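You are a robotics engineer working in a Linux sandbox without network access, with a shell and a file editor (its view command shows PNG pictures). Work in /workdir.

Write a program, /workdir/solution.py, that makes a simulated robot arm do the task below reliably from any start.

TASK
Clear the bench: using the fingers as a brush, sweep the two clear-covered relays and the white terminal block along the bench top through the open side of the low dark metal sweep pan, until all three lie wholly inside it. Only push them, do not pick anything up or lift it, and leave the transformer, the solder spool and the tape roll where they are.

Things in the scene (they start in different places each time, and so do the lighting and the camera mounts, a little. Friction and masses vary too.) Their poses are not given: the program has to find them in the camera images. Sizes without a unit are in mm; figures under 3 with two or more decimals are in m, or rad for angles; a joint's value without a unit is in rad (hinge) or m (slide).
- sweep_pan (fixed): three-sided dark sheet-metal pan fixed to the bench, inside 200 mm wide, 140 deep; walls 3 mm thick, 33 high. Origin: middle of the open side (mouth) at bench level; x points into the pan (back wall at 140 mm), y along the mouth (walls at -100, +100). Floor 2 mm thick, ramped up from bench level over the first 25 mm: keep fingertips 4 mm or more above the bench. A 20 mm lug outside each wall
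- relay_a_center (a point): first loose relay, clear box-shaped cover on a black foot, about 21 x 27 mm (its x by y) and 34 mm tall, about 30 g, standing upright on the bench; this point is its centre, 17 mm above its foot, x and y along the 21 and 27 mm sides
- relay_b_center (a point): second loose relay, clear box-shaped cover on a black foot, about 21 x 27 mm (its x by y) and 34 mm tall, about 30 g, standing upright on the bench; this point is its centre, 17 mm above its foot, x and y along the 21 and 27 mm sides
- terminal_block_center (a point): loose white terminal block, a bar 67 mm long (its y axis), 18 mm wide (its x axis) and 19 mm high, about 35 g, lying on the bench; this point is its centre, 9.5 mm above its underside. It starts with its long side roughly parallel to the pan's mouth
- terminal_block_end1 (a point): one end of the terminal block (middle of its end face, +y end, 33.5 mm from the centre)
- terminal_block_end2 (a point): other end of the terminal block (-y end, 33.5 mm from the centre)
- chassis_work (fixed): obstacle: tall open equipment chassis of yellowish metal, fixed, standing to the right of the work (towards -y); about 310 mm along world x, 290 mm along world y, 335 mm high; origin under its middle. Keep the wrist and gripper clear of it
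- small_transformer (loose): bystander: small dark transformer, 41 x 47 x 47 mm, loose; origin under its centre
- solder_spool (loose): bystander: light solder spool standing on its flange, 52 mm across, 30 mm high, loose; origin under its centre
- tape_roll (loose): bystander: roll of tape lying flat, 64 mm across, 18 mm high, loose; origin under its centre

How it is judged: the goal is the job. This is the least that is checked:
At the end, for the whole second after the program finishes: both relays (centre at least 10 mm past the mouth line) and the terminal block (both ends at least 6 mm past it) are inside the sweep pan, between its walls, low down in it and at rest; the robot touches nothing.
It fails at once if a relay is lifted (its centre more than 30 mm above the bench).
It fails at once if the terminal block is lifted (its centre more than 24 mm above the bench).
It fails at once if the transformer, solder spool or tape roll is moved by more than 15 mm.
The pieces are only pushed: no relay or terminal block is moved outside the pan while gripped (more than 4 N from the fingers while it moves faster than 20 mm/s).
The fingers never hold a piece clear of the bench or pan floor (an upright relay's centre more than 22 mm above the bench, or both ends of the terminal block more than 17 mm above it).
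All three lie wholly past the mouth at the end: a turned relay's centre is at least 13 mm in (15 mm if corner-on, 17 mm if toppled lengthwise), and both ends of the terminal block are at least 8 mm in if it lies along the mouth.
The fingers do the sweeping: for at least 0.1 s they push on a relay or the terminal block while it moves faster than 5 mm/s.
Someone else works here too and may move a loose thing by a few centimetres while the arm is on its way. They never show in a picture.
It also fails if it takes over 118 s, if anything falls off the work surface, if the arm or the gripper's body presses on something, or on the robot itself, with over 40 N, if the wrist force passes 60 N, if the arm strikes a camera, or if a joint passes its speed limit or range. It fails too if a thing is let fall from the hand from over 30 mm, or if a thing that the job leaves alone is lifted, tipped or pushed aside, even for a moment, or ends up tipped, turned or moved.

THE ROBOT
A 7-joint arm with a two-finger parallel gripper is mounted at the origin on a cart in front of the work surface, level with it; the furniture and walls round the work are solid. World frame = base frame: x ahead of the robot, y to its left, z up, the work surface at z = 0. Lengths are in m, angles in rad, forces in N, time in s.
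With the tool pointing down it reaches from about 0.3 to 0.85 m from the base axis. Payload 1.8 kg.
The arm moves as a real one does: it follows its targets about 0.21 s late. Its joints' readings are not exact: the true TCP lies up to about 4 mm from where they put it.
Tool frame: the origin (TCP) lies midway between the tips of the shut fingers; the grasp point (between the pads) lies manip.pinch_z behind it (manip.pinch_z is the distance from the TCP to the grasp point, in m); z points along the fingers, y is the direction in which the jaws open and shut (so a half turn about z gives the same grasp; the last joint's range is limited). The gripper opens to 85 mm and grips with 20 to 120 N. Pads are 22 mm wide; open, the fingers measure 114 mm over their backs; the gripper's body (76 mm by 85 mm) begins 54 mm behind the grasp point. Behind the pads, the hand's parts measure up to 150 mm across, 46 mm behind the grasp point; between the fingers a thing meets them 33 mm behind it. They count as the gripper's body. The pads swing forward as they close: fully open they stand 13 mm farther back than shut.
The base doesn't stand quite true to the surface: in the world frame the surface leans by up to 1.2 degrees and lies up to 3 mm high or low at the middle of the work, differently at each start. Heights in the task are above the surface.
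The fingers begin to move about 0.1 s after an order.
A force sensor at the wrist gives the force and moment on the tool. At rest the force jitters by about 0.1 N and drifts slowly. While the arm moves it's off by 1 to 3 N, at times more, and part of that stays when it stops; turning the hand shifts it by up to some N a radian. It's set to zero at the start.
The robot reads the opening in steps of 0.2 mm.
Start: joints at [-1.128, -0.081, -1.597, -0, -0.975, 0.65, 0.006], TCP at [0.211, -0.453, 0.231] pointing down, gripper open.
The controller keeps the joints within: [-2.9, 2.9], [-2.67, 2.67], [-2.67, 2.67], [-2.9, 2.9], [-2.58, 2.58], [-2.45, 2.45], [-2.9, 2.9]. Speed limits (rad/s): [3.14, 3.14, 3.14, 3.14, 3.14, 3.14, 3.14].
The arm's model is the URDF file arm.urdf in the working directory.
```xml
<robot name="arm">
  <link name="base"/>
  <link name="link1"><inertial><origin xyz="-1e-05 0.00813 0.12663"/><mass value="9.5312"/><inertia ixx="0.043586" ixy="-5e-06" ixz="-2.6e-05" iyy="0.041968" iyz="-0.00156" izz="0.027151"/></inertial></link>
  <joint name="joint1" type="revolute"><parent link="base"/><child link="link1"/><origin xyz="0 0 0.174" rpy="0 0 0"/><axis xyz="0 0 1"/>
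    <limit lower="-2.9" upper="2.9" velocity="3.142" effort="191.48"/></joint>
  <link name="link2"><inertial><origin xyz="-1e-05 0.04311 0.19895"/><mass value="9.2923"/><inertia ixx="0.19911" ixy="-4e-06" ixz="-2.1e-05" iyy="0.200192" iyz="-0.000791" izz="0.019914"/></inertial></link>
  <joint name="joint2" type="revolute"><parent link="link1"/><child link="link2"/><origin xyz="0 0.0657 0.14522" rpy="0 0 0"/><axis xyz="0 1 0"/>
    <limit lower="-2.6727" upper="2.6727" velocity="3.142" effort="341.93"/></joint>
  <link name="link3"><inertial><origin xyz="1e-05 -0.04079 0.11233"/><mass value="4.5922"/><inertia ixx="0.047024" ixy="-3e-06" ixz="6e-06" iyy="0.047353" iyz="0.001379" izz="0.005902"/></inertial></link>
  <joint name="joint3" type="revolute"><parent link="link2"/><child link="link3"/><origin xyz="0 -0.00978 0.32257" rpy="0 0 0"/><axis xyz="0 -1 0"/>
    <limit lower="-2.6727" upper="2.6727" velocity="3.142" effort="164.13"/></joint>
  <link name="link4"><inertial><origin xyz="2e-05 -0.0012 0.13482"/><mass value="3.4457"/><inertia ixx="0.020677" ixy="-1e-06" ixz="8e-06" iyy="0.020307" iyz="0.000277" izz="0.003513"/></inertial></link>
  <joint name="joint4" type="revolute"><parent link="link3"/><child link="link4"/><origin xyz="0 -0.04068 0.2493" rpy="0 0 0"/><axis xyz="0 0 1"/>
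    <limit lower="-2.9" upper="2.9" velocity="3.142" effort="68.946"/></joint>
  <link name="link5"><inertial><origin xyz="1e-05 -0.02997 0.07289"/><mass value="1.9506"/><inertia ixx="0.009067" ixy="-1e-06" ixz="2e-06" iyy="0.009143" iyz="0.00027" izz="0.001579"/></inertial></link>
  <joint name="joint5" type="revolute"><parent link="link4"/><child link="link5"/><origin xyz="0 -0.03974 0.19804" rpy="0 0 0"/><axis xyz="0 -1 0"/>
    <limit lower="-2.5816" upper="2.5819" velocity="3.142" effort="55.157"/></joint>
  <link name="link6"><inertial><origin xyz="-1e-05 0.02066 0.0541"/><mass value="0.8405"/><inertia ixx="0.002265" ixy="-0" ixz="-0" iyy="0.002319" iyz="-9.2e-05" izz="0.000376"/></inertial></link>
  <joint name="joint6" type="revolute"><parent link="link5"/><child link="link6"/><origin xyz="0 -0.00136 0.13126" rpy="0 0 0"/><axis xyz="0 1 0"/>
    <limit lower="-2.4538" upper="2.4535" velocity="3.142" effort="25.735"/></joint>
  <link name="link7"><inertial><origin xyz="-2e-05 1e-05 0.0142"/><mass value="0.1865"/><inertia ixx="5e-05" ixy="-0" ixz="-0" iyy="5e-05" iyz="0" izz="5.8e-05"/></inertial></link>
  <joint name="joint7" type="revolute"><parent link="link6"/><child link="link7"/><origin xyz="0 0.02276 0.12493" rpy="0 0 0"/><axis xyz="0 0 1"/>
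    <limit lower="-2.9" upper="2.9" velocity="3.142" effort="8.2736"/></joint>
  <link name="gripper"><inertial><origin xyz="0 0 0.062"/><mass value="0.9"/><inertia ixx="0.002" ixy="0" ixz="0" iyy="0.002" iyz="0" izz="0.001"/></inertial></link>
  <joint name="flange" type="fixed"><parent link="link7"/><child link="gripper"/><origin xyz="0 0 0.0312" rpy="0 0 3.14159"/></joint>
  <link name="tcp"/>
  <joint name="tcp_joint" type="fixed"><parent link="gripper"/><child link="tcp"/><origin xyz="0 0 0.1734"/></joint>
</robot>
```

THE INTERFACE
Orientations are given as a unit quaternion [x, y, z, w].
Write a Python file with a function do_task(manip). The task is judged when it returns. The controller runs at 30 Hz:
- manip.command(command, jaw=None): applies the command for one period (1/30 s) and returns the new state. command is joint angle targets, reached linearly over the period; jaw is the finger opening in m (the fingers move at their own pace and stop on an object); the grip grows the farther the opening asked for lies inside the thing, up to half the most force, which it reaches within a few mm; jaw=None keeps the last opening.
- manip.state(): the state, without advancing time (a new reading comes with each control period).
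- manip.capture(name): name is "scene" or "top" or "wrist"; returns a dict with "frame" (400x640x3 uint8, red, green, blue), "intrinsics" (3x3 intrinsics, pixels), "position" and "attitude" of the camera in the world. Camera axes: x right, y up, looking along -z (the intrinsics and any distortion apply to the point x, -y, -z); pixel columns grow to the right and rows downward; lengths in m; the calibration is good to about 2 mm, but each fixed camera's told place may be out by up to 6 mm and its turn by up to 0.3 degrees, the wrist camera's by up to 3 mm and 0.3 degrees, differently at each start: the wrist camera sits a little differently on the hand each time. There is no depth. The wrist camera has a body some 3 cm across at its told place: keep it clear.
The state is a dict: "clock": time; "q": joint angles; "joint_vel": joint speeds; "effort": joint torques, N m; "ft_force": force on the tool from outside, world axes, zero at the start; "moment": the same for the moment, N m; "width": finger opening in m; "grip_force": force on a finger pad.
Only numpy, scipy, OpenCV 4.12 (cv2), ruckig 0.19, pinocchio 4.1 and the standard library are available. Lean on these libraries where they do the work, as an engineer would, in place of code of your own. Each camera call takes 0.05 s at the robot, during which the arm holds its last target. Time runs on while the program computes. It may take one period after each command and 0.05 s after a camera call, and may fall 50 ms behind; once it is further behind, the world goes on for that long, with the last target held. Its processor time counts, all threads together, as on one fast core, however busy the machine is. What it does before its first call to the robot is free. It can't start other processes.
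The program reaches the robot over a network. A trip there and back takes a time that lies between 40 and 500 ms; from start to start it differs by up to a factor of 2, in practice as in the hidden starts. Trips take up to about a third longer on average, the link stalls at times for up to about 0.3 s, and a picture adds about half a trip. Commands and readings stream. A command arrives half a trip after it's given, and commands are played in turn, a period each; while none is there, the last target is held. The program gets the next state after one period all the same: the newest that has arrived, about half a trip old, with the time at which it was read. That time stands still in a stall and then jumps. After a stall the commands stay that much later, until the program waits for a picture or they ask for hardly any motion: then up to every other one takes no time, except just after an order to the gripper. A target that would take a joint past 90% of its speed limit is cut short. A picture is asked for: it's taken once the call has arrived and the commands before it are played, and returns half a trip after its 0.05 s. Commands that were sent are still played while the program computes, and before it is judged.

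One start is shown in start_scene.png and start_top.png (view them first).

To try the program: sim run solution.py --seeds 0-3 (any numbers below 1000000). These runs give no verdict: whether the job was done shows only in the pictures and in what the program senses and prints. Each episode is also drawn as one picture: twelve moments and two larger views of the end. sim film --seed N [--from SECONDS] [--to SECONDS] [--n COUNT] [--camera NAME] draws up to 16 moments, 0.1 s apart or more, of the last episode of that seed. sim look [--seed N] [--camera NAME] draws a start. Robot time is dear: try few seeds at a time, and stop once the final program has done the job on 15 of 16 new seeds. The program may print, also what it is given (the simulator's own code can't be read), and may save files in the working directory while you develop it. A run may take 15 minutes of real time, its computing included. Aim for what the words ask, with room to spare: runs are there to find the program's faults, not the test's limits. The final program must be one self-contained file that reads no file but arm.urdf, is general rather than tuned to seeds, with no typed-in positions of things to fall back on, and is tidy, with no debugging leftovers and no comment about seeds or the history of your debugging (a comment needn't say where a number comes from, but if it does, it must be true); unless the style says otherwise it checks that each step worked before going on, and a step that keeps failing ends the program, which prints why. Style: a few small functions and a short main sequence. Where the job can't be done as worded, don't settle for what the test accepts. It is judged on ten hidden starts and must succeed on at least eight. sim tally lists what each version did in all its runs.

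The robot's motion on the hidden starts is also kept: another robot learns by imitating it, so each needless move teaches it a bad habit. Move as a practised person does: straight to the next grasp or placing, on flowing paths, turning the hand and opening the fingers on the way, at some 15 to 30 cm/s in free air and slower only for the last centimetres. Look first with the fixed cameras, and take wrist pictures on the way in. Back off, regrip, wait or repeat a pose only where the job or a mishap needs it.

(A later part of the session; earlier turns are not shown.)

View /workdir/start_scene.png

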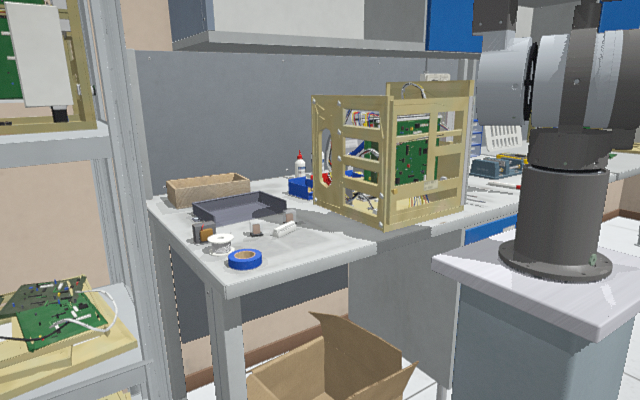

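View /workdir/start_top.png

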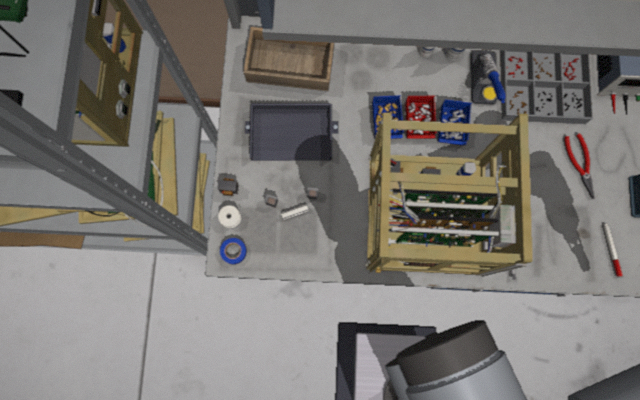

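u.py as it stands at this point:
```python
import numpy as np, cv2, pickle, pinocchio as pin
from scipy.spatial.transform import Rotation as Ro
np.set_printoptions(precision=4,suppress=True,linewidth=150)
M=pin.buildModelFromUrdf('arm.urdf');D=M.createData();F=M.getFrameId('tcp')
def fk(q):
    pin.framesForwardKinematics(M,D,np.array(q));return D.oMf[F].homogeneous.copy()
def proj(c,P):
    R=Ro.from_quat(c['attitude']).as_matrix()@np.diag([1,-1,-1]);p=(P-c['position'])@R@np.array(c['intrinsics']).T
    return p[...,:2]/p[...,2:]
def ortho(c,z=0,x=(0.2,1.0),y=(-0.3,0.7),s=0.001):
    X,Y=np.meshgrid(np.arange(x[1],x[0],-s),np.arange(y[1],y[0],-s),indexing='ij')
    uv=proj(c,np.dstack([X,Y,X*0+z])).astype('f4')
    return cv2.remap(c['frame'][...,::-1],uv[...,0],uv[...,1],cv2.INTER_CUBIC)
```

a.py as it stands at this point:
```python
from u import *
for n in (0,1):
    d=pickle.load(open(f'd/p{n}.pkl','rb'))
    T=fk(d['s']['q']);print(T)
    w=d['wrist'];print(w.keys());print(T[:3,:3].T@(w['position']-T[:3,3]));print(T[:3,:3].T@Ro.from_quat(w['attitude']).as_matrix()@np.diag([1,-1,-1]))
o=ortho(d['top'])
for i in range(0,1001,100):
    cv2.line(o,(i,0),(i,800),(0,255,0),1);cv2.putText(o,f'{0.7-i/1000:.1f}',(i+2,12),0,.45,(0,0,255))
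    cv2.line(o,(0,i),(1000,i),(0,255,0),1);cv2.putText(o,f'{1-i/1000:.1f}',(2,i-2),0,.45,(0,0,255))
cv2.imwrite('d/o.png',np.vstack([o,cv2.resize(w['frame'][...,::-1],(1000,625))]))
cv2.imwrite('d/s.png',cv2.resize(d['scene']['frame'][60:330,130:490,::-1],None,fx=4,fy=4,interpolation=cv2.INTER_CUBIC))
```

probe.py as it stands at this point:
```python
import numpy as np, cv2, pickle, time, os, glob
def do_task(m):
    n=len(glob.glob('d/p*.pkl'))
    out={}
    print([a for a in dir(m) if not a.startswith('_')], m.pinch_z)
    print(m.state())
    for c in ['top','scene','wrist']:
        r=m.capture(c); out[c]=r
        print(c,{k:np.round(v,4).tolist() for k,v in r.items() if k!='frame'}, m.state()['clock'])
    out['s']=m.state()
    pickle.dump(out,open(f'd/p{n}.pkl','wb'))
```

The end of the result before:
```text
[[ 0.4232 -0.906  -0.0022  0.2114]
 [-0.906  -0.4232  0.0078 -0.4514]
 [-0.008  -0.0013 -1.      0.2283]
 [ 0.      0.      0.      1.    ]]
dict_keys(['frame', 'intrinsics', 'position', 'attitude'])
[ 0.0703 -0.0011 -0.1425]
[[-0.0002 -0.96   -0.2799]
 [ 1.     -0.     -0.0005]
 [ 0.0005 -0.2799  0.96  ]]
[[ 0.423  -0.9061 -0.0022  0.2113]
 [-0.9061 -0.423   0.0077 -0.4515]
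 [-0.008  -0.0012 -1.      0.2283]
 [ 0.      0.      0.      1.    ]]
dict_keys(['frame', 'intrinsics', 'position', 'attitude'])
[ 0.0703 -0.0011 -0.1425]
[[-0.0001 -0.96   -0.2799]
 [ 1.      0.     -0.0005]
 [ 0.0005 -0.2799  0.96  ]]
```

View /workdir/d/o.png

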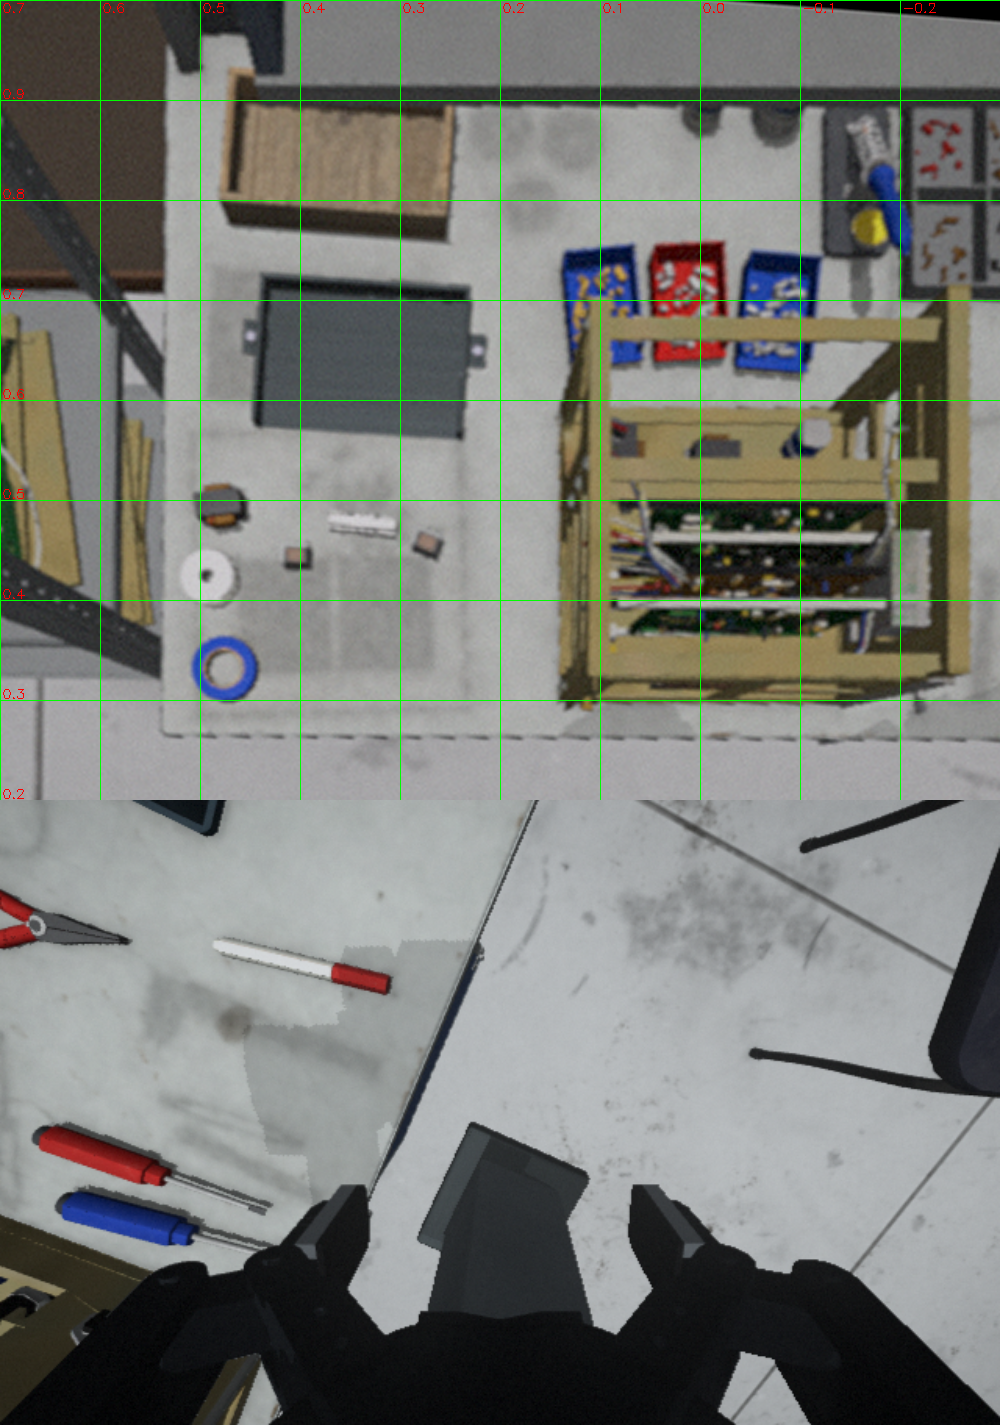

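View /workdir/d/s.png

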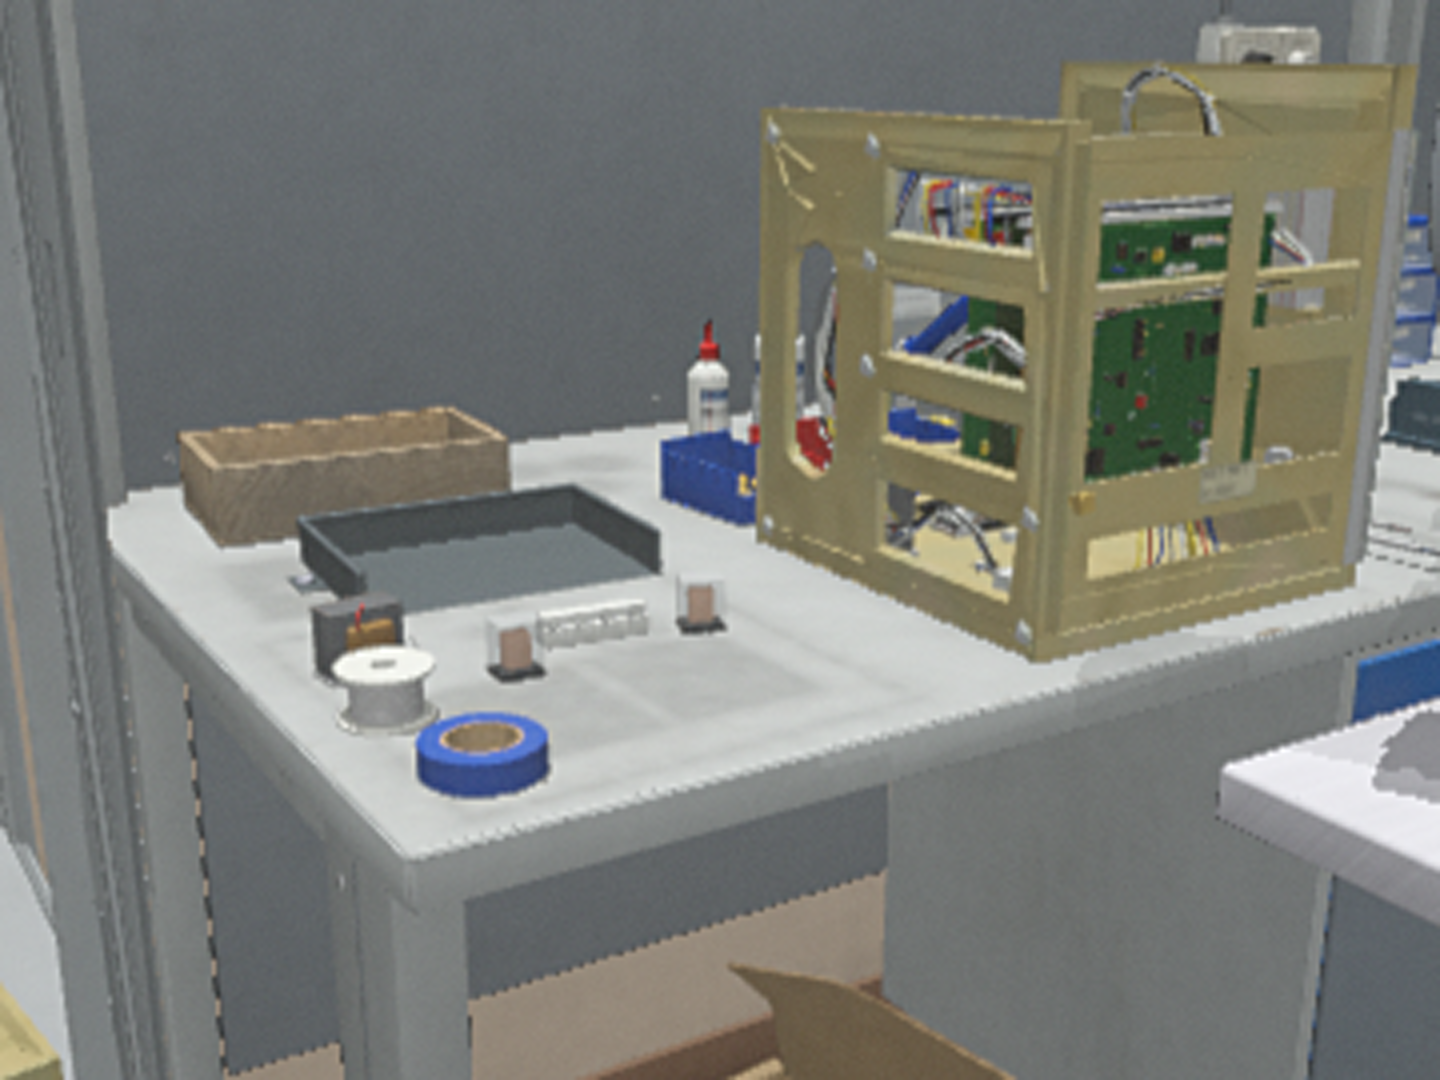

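```bash
cd /workdir; cat > a.py <<'E'
from u import *
d=pickle.load(open(f'd/p1.pkl','rb'))
cv2.imwrite('d/s.png',np.vstack([cv2.resize(d[k]['frame'][...,::-1],None,fx=2,fy=2,interpolation=cv2.INTER_CUBIC) for k in('scene','top')]))
for k in('scene','top'):print(d[k]['position'])
E
python3 a.py
```

View /workdir/d/s.png

```text
[-0.356   0.7692  0.3491]
[0.2231 0.256  1.3318]
```

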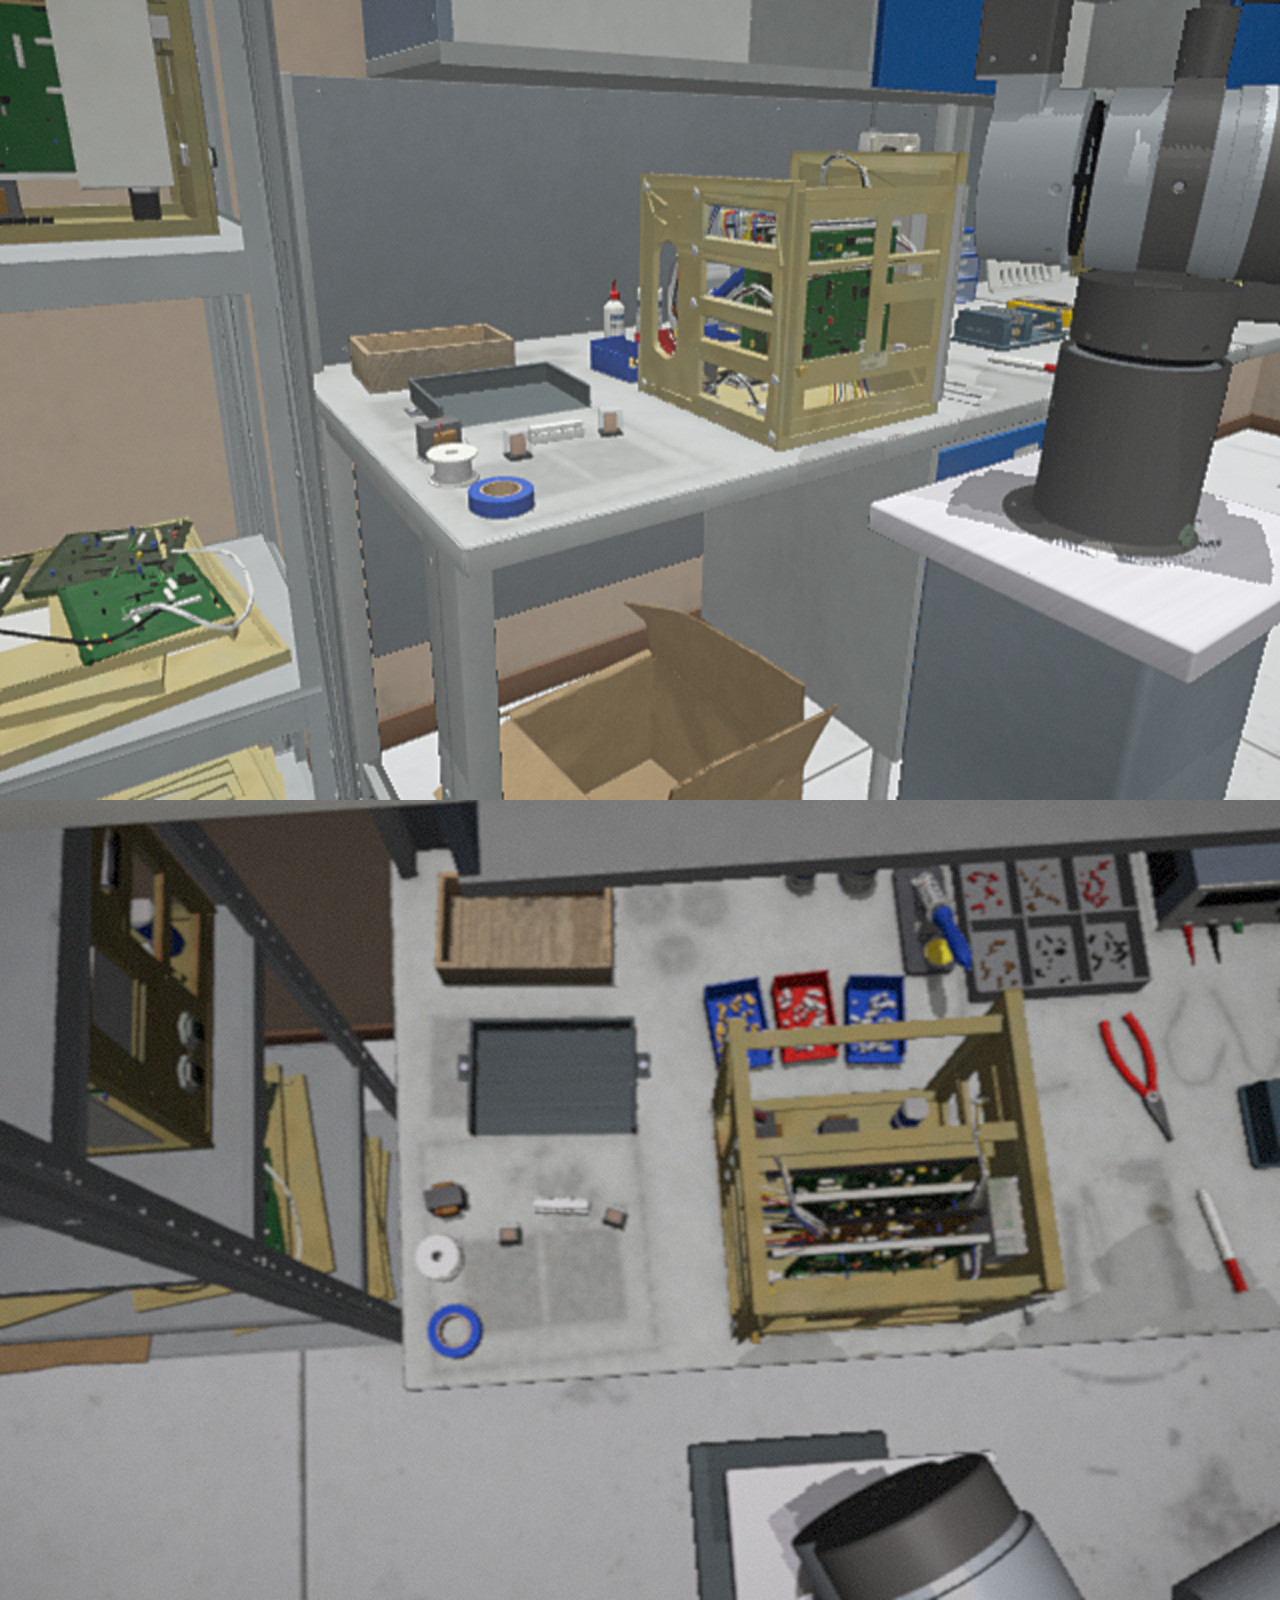

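```bash
cd /workdir; cat > a.py <<'E'
from u import *
d=pickle.load(open(f'd/p1.pkl','rb'))
def ray(c,uv):
    R=Ro.from_quat(c['attitude']).as_matrix()@np.diag([1,-1,-1]);v=R@np.linalg.solve(c['intrinsics'],[*uv,1]);return np.array(c['position']),v/np.linalg.norm(v)
def tri(a,b):
    rs=[ray(d['scene'],np.array(a)/2),ray(d['top'],(np.array(b)-[0,800])/2)]
    A=sum(np.eye(3)-np.outer(v,v) for o,v in rs);B=sum((np.eye(3)-np.outer(v,v))@o for o,v in rs);return np.linalg.solve(A,B)
print(tri((440,64),(462,895)),tri((800,180),(752,1300)),tri((643,175),(730,1020)),tri((962,153),(1060,1290)),tri((780,447),(735,1338)))
E
python3 a.py
```

```text
[0.6808 0.3834 0.4297] [0.3095 0.1413 0.3096] [0.5931 0.1424 0.3018] [ 0.3029 -0.128   0.3389] [0.2977 0.14   0.0132]
```

```bash
cd /workdir; cat > probe.py <<'E'
import numpy as np, cv2, pickle, pinocchio as pin
from scipy.spatial.transform import Rotation
M=pin.buildModelFromUrdf('arm.urdf');D=M.createData();F=M.getFrameId('tcp')
FREE=[0,1,2,4,6]
def fk(q):
    pin.framesForwardKinematics(M,D,np.array(q));return D.oMf[F].copy()
def ik(p,q):
    R=Rotation.from_euler('xz',[np.pi,p[3]]).as_matrix();q=q.copy()
    for _ in range(4):
        T=fk(q);e=np.r_[p[:3]-T.translation,pin.log3(R@T.rotation.T)]
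        J=pin.computeFrameJacobian(M,D,q,F,pin.LOCAL_WORLD_ALIGNED)
        q[FREE]+=np.linalg.lstsq(J[:,FREE],e,rcond=None)[0]
    return q
def do_task(m):
    out=dict(pics=[],log=[])
    q=np.array(m.state()['q']);q[3]=0;q[5]=.65
    T=fk(q);pose=np.r_[T.translation,np.arctan2(T.rotation[1,0],T.rotation[0,0])]
    def snap(n):
        r=m.capture(n);r['name']=n;r['s']=m.state();r['pose']=pose.copy();out['pics'].append(r)
    def glide(legs,win,jaw=None):
        nonlocal q,pose
        P=[pose]
        for p,v in legs:
            p=np.array(p,float);n=max(1,int(np.linalg.norm((p-P[-1])[:3])/v*30));P+=list(np.linspace(P[-1],p,n+1)[1:])
        w=np.hanning(int(win*30)+2)[1:-1];w/=w.sum()
        P=np.pad(np.array(P),((len(w)-1,len(w)-1),(0,0)),'edge')
        P=np.column_stack([np.convolve(c,w,'valid') for c in P.T])
        for pose in P:
            q=ik(pose,q);s=m.command(q,jaw);out['log'].append((q.copy(),pose.copy(),s))
    def hold(n):
        for i in range(n): s=m.command(q);out['log'].append((q.copy(),pose.copy(),s))
    snap('top');snap('scene')
    glide([((.28,-.27,.41,-.7),.3),((.32,.22,.41,0),.3),((.42,.33,.22,0),.25)],1.0,0.03)
    snap('wrist');hold(15);snap('wrist')
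    glide([((.46,.33,.13,0),.2)],.5,.013);snap('wrist');hold(10);snap('wrist');snap('top')
    glide([((.40,.33,.06,0),.2)],.5);snap('wrist');hold(10);snap('wrist')
    glide([((.55,.33,.06,0),.12)],.5,.03);snap('wrist');hold(10);snap('wrist')
    k=int(out['pics'][0]['position'][0]*1e4)
    pickle.dump(out,open(f'd/b{k}.pkl','wb'));print(k)
E
sim run probe.py --seeds 1-2
```

```text
seed 1: ran (19.65 s)
  peaks (forces smoothed over 0.04 s; joint_speed as a share of its limit): {'wrist_N': 1.11, 'joint_speed': 0.31}
  printed:
    2273
seed 2: ran (20.08 s)
  peaks (forces smoothed over 0.04 s; joint_speed as a share of its limit): {'wrist_N': 1.1, 'joint_speed': 0.31}; upsets: ['relay_a was moved 19 mm at 9.1 s']
  printed:
    1867
seed 1 drawn, picture: /workdir/pics/film_8_1.png
seed 2 drawn, picture: /workdir/pics/film_8_2.png
2 run
```

```bash
cd /workdir; cat > a.py <<'E'
from u import *
import matplotlib
E
python3 a.py; cat > a.py <<'E'
from u import *
for k in (2273,1867):
    d=pickle.load(open(f'd/b{k}.pkl','rb'))
    W=[p for p in d['pics'] if p['name']=='wrist']
    for p in W:
        T=fk(p['s']['q']);print(round(p['s']['clock'],2),p['pose'],T[:3,3],p['position']-T[:3,:3]@[.0703,-.0011,-.1425],p['s']['width'],p['s']['ft_force'])
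    for q,pose,s in d['log'][::8]: print(round(s['clock'],2),pose,1e3*(fk(s['q'])[:3,3]-pose[:3]).round(4),(s['q']-q).round(4),s['ft_force'].round(1))
    cv2.imwrite(f'd/w{k}.png',np.vstack([np.hstack([cv2.resize(W[i+j]['frame'][...,::-1],None,fx=1.5,fy=1.5,interpolation=cv2.INTER_CUBIC) for j in (0,2)]) for i in (0,4)]))
E
python3 a.py
```

View /workdir/d/w1867.png

View /workdir/pics/film_8_2.png

```text
6.58 [0.42 0.33 0.22 0.  ] [0.4199 0.33   0.2208] [0.4187 0.3289 0.2233] 0.030000000000000002 [ 0.1119  0.4029 -0.0292]
7.75 [0.42 0.33 0.22 0.  ] [0.4202 0.3299 0.22  ] [0.4202 0.33   0.22  ] 0.030000000000000002 [0.1548 0.2176 0.0879]
9.61 [0.46 0.33 0.13 0.  ] [0.4601 0.3303 0.1311] [0.4579 0.3302 0.1329] 0.012960000000000001 [ 0.0435  0.6362 -0.0636]
10.63 [0.46 0.33 0.13 0.  ] [0.4601 0.33   0.13  ] [0.4602 0.33   0.13  ] 0.012960000000000001 [ 0.1073  0.6216 -0.1142]
13.17 [0.4  0.33 0.06 0.  ] [0.4012 0.3298 0.0607] [0.4063 0.3278 0.0642] 0.012960000000000001 [0.1459 0.8586 0.1465]
14.21 [0.4  0.33 0.06 0.  ] [0.4    0.3301 0.06  ] [0.4001 0.3301 0.06  ] 0.012960000000000001 [0.3018 0.5885 0.097 ]
16.85 [0.55 0.33 0.06 0.  ] [0.5492 0.3302 0.06  ] [0.5449 0.3296 0.0581] 0.030000000000000002 [ 0.009   0.5065 -0.201 ]
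18.11 [0.55 0.33 0.06 0.  ] [0.5499 0.33   0.06  ] [0.5499 0.3301 0.06  ] 0.030000000000000002 [ 0.1657  0.639  -0.1394]
1.38 [ 0.2088 -0.4475  0.2222 -1.1341] [ 0.4  0.5 -0.3] [ 0.      0.0259  0.027   0.0013 -0.0206  0.0005 -0.    ] [-0.   0.4 -0.1]
1.52 [ 0.2097 -0.4453  0.2245 -1.1288] [-0.5 -1.7 -2.5] [-0.0035  0.0305  0.0263  0.0013 -0.015   0.0005  0.0018] [ 0.2  0.1 -0. ]
1.84 [ 0.2173 -0.4262  0.2448 -1.082 ] [ -8.2 -20.8 -22.7] [-0.0352  0.0692  0.016   0.0013  0.0338  0.0005  0.0169] [0.1 0.2 0.1]
2.17 [ 0.235  -0.3822  0.2913 -0.9744] [-26.5 -63.4 -69.1] [-0.1153  0.1147 -0.0534  0.0012  0.1632  0.0006  0.0444] [ 0.1  0.4 -0.5]
2.27 [ 0.2565 -0.3276  0.3477 -0.8422] [ -46.7 -117.7 -122.9] [-0.2263  0.1585 -0.1441  0.0012  0.3032  0.0006  0.0611] [ 0.4  0.2 -0.1]
2.67 [ 0.2747 -0.2669  0.3915 -0.7133] [ -50.9 -143.9 -131.5] [-0.303   0.1339 -0.1986  0.0005  0.3326  0.0004  0.0291] [ 0.8 -0.2  1.2]
2.97 [ 0.2857 -0.1944  0.4085 -0.5934] [ -43.3 -170.8  -99.7] [-0.3893  0.151  -0.1263  0.      0.277   0.0006 -0.0495] [-0.8 -0.  -0.2]
3.12 [ 0.2927 -0.115   0.41   -0.4786] [ -37.5 -218.6  -68.4] [-0.546   0.204  -0.0239 -0.      0.2297  0.0006 -0.1675] [ 0.1 -0.6  0.7]
3.5 [ 0.2992 -0.035   0.41   -0.3643] [ -19.6 -210.8  -12.1] [-0.6067  0.1677  0.0789 -0.0001  0.093   0.0005 -0.294 ] [-0.4  0.2 -0.2]
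3.73 [ 0.3057  0.045   0.41   -0.25  ] [ -16.3 -228.6    3.4] [-0.7123  0.0776  0.0554 -0.0001  0.0364  0.0006 -0.3852] [ 1.1  0.5 -0.6]
4.03 [ 0.3124  0.1246  0.4095 -0.1367] [ -15.  -216.3    6. ] [-0.6777 -0.0745 -0.0346 -0.0001 -0.0256  0.0007 -0.3703] [ 0.1  1.  -0.8]
4.28 [ 0.3232  0.1952  0.399  -0.0446] [ -19.7 -212.1   16.6] [-0.597  -0.1906 -0.0877 -0.0001 -0.0883  0.0007 -0.3051] [ 0.6  0.5 -0.4]
4.53 [ 0.3441  0.2436  0.3637 -0.0046] [ -39.6 -189.3   49.3] [-0.4368 -0.2486 -0.0555 -0.     -0.188   0.0006 -0.2091] [1.9 0.8 0.1]
4.8 [0.3718 0.277  0.3116 0.    ] [ -59.5 -142.9  100. ] [-0.2323 -0.2453  0.0489  0.     -0.2891  0.0007 -0.1145] [0.1 0.5 0.6]
5.01 [0.3987 0.3065 0.2606 0.    ] [ -77.2 -119.1  141. ] [-0.1255 -0.2633  0.107   0.0002 -0.3659  0.0006 -0.0759] [-0.6  0.7  0.7]
5.36 [0.4155 0.3251 0.2285 0.    ] [-64.6 -73.8 128.6] [-0.0414 -0.2263  0.0845  0.0002 -0.3007  0.0007 -0.0401] [-0.  -0.2 -0. ]
5.58 [0.4199 0.3299 0.2202 0.    ] [-46.5 -50.8  94.7] [-0.0234 -0.1792  0.0421  0.0002 -0.2129  0.0006 -0.0264] [ 1.   0.6 -0.2]
6.6 [0.42 0.33 0.22 0.  ] [-0.1 -0.   0.8] [-0.0001 -0.0011  0.0004  0.0002 -0.0008  0.0002 -0.0002] [ 0.3  0.7 -0.2]
6.82 [0.42 0.33 0.22 0.  ] [ 0.1 -0.1  0.3] [-0.     -0.0003  0.0001 -0.0003 -0.0002  0.0001 -0.0001] [ 0.2  0.5 -0.3]
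7.95 [0.4206 0.33   0.2186 0.    ] [-0.4 -0.1  1.4] [ 0.0007 -0.0014  0.0017 -0.0003 -0.0031 -0.0003  0.0007] [ 0.2  0.4 -0.1]
8.22 [0.4344 0.33   0.1877 0.    ] [-14.2  -0.1  32.3] [ 0.0164 -0.0361  0.0351 -0.0003 -0.0712 -0.0003  0.0164] [ 0.2  0.6 -0.2]
8.49 [0.455  0.33   0.1412 0.    ] [-34.8   0.   78.8] [ 0.0388 -0.1008  0.0705 -0.0003 -0.1709 -0.0001  0.0388] [ 0.3  0.5 -0.1]
8.73 [0.46 0.33 0.13 0.  ] [-35.5   2.5  79. ] [ 0.0426 -0.1066  0.0637 -0.0002 -0.1679 -0.0002  0.0388] [0.1 0.6 0.2]
9.88 [0.46 0.33 0.13 0.  ] [0.2 0.1 0.3] [ 0.0001 -0.0003  0.0002 -0.0003 -0.0001 -0.0003  0.    ] [0.1 0.5 0. ]
11.55 [0.458  0.33   0.1277 0.    ] [ 2.1 -0.   2.3] [-0.002   0.0036  0.0092 -0.0003 -0.0056 -0.0003 -0.002 ] [0.3 0.6 0. ]
11.82 [0.4323 0.33   0.0977 0.    ] [27.9 -0.1 32.3] [-0.0299  0.0473  0.1252 -0.0003 -0.078  -0.0003 -0.0299] [ 0.2  0.3 -0.1]
12.11 [0.4034 0.33   0.064  0.    ] [56.7 -0.  66. ] [-0.0638  0.0861  0.2447 -0.0003 -0.1586 -0.0003 -0.0638] [-0.   0.3 -0. ]
13.21 [0.4  0.33 0.06 0.  ] [ 1.  -0.1  0.6] [-0.0012  0.0008  0.0021 -0.0004 -0.0009 -0.0003 -0.0006] [0.2 0.4 0.3]
13.5 [0.4  0.33 0.06 0.  ] [0.2 0.1 0.1] [-0.0001  0.0001  0.0004  0.0001 -0.     -0.0003 -0.0001] [ 0.2  0.4 -0. ]
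14.5 [0.4048 0.33   0.06   0.    ] [-4.9  0.  -0. ] [ 0.0059 -0.0112 -0.0117  0.0001  0.0005  0.0001  0.0059] [ 0.2  0.7 -0.3]
14.77 [0.4324 0.33   0.06   0.    ] [-32.5   0.   -0. ] [ 0.0382 -0.0767 -0.082   0.0002  0.0053  0.0002  0.0382] [0.4 0.6 0. ]
15.03 [0.4649 0.33   0.06   0.    ] [-65.   0.  -0.] [ 0.073  -0.1544 -0.1695  0.0001  0.0151  0.0002  0.0727] [0.3 0.4 0.2]
15.32 [0.4973 0.33   0.06   0.    ] [-86.4   0.8  -0.3] [ 0.0923 -0.206  -0.2351  0.0003  0.0295  0.0005  0.09  ] [-0.4  0.3 -0.5]
15.56 [0.5296 0.33   0.06   0.    ] [-97.5   1.1   0.2] [ 0.0971 -0.2397 -0.284   0.0002  0.0472  0.0003  0.0968] [-0.2  0.3 -0. ]
15.86 [0.5491 0.33   0.06   0.    ] [-83.2   0.3  -0.4] [ 0.076  -0.2066 -0.2555  0.0001  0.0493  0.0002  0.0766] [-0.4  0.5 -0.2]
16.95 [0.55 0.33 0.06 0.  ] [-0.5  0.2  0.1] [ 0.0005 -0.001  -0.0012  0.0002  0.0003  0.0001  0.0002] [-0.2  0.3 -0.1]
6.71 [0.42 0.33 0.22 0.  ] [0.4199 0.3297 0.2211] [0.418  0.3282 0.2243] 0.030000000000000002 [ 0.1948  0.0305 -0.3906]
7.88 [0.42 0.33 0.22 0.  ] [0.42   0.3299 0.22  ] [0.4201 0.33   0.22  ] 0.030000000000000002 [-0.1466  0.0607 -0.1354]
9.81 [0.46 0.33 0.13 0.  ] [0.46   0.3304 0.1314] [0.4557 0.3302 0.1359] 0.012960000000000001 [ 0.0107  0.3104 -0.4091]
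10.84 [0.46 0.33 0.13 0.  ] [0.46   0.3299 0.13  ] [0.4601 0.33   0.13  ] 0.012960000000000001 [-0.0637  0.1121 -0.234 ]
13.54 [0.4  0.33 0.06 0.  ] [0.4013 0.3299 0.0607] [0.4063 0.3279 0.0642] 0.012960000000000001 [-0.2246  0.2529 -0.0751]
14.68 [0.4  0.33 0.06 0.  ] [0.4002 0.33   0.06  ] [0.4002 0.3301 0.06  ] 0.012960000000000001 [ 0.2904  0.109  -0.3396]
17.35 [0.55 0.33 0.06 0.  ] [0.5493 0.3302 0.06  ] [0.5449 0.3296 0.0583] 0.030000000000000002 [ 0.111   0.5126 -0.1611]
18.49 [0.55 0.33 0.06 0.  ] [0.5499 0.3301 0.06  ] [0.55   0.3301 0.06  ] 0.030000000000000002 [-0.2391  0.0512 -0.17  ]
1.43 [ 0.2089 -0.4474  0.2222 -1.1339] [ 0.4  0.6 -0.3] [-0.      0.0259  0.027   0.0014 -0.0205  0.0005 -0.    ] [-0.  -0.2 -0.2]
1.73 [ 0.2098 -0.4452  0.2246 -1.1286] [-0.5 -1.6 -2.5] [-0.0035  0.0306  0.0262  0.0014 -0.015   0.0005  0.0018] [ 0.1  0.  -0.4]
1.97 [ 0.2174 -0.4261  0.2448 -1.0818] [ -8.1 -20.7 -22.8] [-0.0352  0.0692  0.0159  0.0014  0.0338  0.0005  0.0169] [ 0.2  0.1 -0.3]
2.23 [ 0.2351 -0.3821  0.2913 -0.9743] [-26.3 -63.4 -70.3] [-0.1152  0.1186 -0.052   0.0014  0.1631  0.0006  0.0444] [ 0.1  0.2 -0.4]
2.51 [ 0.2565 -0.3276  0.3477 -0.8421] [ -44.6 -112.8 -118.6] [-0.2181  0.148  -0.1441  0.0013  0.2928  0.0005  0.057 ] [ 0.  -0.4 -0.2]
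2.77 [ 0.2747 -0.2669  0.3915 -0.7133] [ -52.2 -145.  -134.8] [-0.3064  0.1383 -0.2016  0.0004  0.3366  0.0004  0.0302] [-0.1  0.5 -1.4]
2.92 [ 0.2857 -0.1944  0.4085 -0.5933] [ -53.9 -197.  -127.1] [-0.441   0.1812 -0.1637  0.0002  0.3461  0.0003 -0.0372] [-0.4 -0.2  0.1]
3.33 [ 0.2927 -0.115   0.41   -0.4786] [ -30.6 -199.3  -51.4] [-0.5043  0.1897  0.0052  0.0007  0.1871  0.0008 -0.1695] [1.2 0.4 0.6]
3.58 [ 0.2992 -0.035   0.41   -0.3643] [ -23.5 -228.7  -19.4] [-0.6491  0.1857  0.0745  0.0002  0.1136  0.0005 -0.3045] [ 0.4 -0.3  0.3]
3.87 [ 0.3057  0.045   0.41   -0.25  ] [ -16.9 -233.3    2.5] [-0.7252  0.0827  0.0567  0.0002  0.0393  0.0006 -0.3906] [-0.  -0.3  1.4]
4.03 [ 0.3124  0.1246  0.4095 -0.1367] [ -19.1 -263.6    4.9] [-0.8219 -0.0394 -0.0155  0.0002 -0.011   0.0006 -0.4459] [ 1.4 -0.3 -0.7]
4.36 [ 0.3232  0.1952  0.399  -0.0446] [ -21.8 -237.    16. ] [-0.6795 -0.1896 -0.0884  0.0002 -0.0874  0.0006 -0.3513] [-1.  -0.3 -0.7]
4.62 [ 0.3441  0.2436  0.3637 -0.0046] [ -40.9 -208.8   49.5] [-0.4994 -0.2608 -0.0627  0.0003 -0.1915  0.0009 -0.2425] [-0.5 -0.8  0.8]
4.9 [0.3718 0.277  0.3116 0.    ] [ -61.4 -159.4  100.3] [-0.2758 -0.2652  0.0367  0.0003 -0.2975  0.0005 -0.1346] [-0.2 -0.1 -0.2]
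5.08 [0.3987 0.3065 0.2606 0.    ] [ -81.5 -139.2  145.9] [-0.168  -0.2924  0.0986  0.0004 -0.3872  0.0005 -0.0938] [ 0.1  0.3 -1.1]
5.42 [0.4155 0.3251 0.2285 0.    ] [-75.4 -90.6 148.2] [-0.0591 -0.2589  0.105   0.0004 -0.3524  0.0006 -0.0502] [-1.1  1.1  0.7]
5.72 [0.4199 0.3299 0.2202 0.    ] [-50.1 -55.  100.6] [-0.0262 -0.1901  0.0464  0.0004 -0.2287  0.0005 -0.0284] [ 0.6 -0.2  0.4]
6.84 [0.42 0.33 0.22 0.  ] [ 0.1 -0.1  0.5] [-0.0001 -0.0008  0.0003 -0.0002 -0.0005  0.     -0.0001] [ 0.1  0.3 -0.1]
7.11 [0.42 0.33 0.22 0.  ] [ 0.  -0.1  0.1] [-0.     -0.0002  0.0001 -0.0002 -0.0001  0.     -0.    ] [0.1 0.2 0. ]
8.04 [0.4206 0.33   0.2186 0.    ] [-0.6 -0.   1.4] [ 0.0007 -0.0014  0.0017 -0.0001 -0.0031  0.      0.0007] [0.1 0.3 0. ]
8.36 [0.4344 0.33   0.1877 0.    ] [-14.3  -0.   32.3] [ 0.0164 -0.0361  0.0351 -0.0001 -0.0712  0.      0.0164] [-0.2  0.2 -0.2]
8.67 [0.455  0.33   0.1412 0.    ] [-35.   -0.1  78.8] [ 0.0388 -0.1008  0.0706 -0.0002 -0.1713  0.      0.0388] [-0.   0.1 -0.1]
8.93 [0.46 0.33 0.13 0.  ] [-37.5   1.9  83.8] [ 0.044  -0.1118  0.0689 -0.0001 -0.179  -0.0001  0.0417] [-0.1  0.6  0.1]
10.07 [0.46 0.33 0.13 0.  ] [0.1 0.1 0.4] [ 0.0002 -0.0005  0.0002 -0.0002 -0.0002  0.      0.0001] [-0.1  0.  -0.3]
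12.03 [0.458  0.33   0.1277 0.    ] [ 2.  -0.1  2.3] [-0.002   0.0037  0.0092 -0.0002 -0.0056  0.     -0.002 ] [ 0.2  0.  -0.1]
12.31 [0.4323 0.33   0.0977 0.    ] [27.8 -0.1 32.3] [-0.0299  0.0473  0.1252 -0.0002 -0.078   0.     -0.0299] [ 0.1  0.  -0.4]
12.52 [0.4034 0.33   0.064  0.    ] [56.6 -0.1 66. ] [-0.0638  0.086   0.2446 -0.0002 -0.1585  0.     -0.0638] [ 0.   0.  -0.1]
13.61 [0.4  0.33 0.06 0.  ] [ 1.  -0.   0.5] [-0.0011  0.0008  0.0019 -0.0002 -0.0008 -0.0004 -0.0005] [-0.   0.  -0.4]
13.88 [0.4  0.33 0.06 0.  ] [0.4 0.1 0.1] [-0.0002  0.0002  0.0004 -0.0002 -0.     -0.0004 -0.0001] [ 0.1  0.2 -0.2]
14.85 [0.4048 0.33   0.06   0.    ] [-4.6  0.   0. ] [ 0.0059 -0.0112 -0.0117 -0.0002  0.0005 -0.0005  0.0059] [ 0.1  0.1 -0.2]
15.12 [0.4324 0.33   0.06   0.    ] [-32.3   0.    0. ] [ 0.0383 -0.0767 -0.082  -0.0002  0.0053 -0.0004  0.0382] [ 0.3  0.2 -0.2]
15.48 [0.4649 0.33   0.06   0.    ] [-64.7   0.    0. ] [ 0.073  -0.1544 -0.1696 -0.0002  0.0151 -0.0005  0.073 ] [ 0.2  0.1 -0. ]
15.78 [0.4973 0.33   0.06   0.    ] [-88.3   0.8  -0.3] [ 0.0951 -0.2107 -0.2401 -0.0002  0.0296  0.0001  0.0916] [-0.1  0.6 -0. ]
16.03 [0.5296 0.33   0.06   0.    ] [-95.8   0.8  -0.3] [ 0.0951 -0.2344 -0.279  -0.0001  0.0463  0.0002  0.0946] [-0.5 -0.2 -0. ]
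16.26 [0.5491 0.33   0.06   0.    ] [-92.8   0.3  -0. ] [ 0.0863 -0.2305 -0.282  -0.0002  0.0522 -0.      0.0863] [-0.2  0.3 -0.5]
17.48 [0.55 0.33 0.06 0.  ] [-0.4  0.3  0.1] [ 0.0005 -0.0008 -0.0009  0.0003  0.0001 -0.      0.0001] [-0.   0.4 -0.4]
Traceback (most recent call last):
  File "/workdir/a.py", line 2, in <module>
    import matplotlib
ModuleNotFoundError: No module named 'matplotlib'
```

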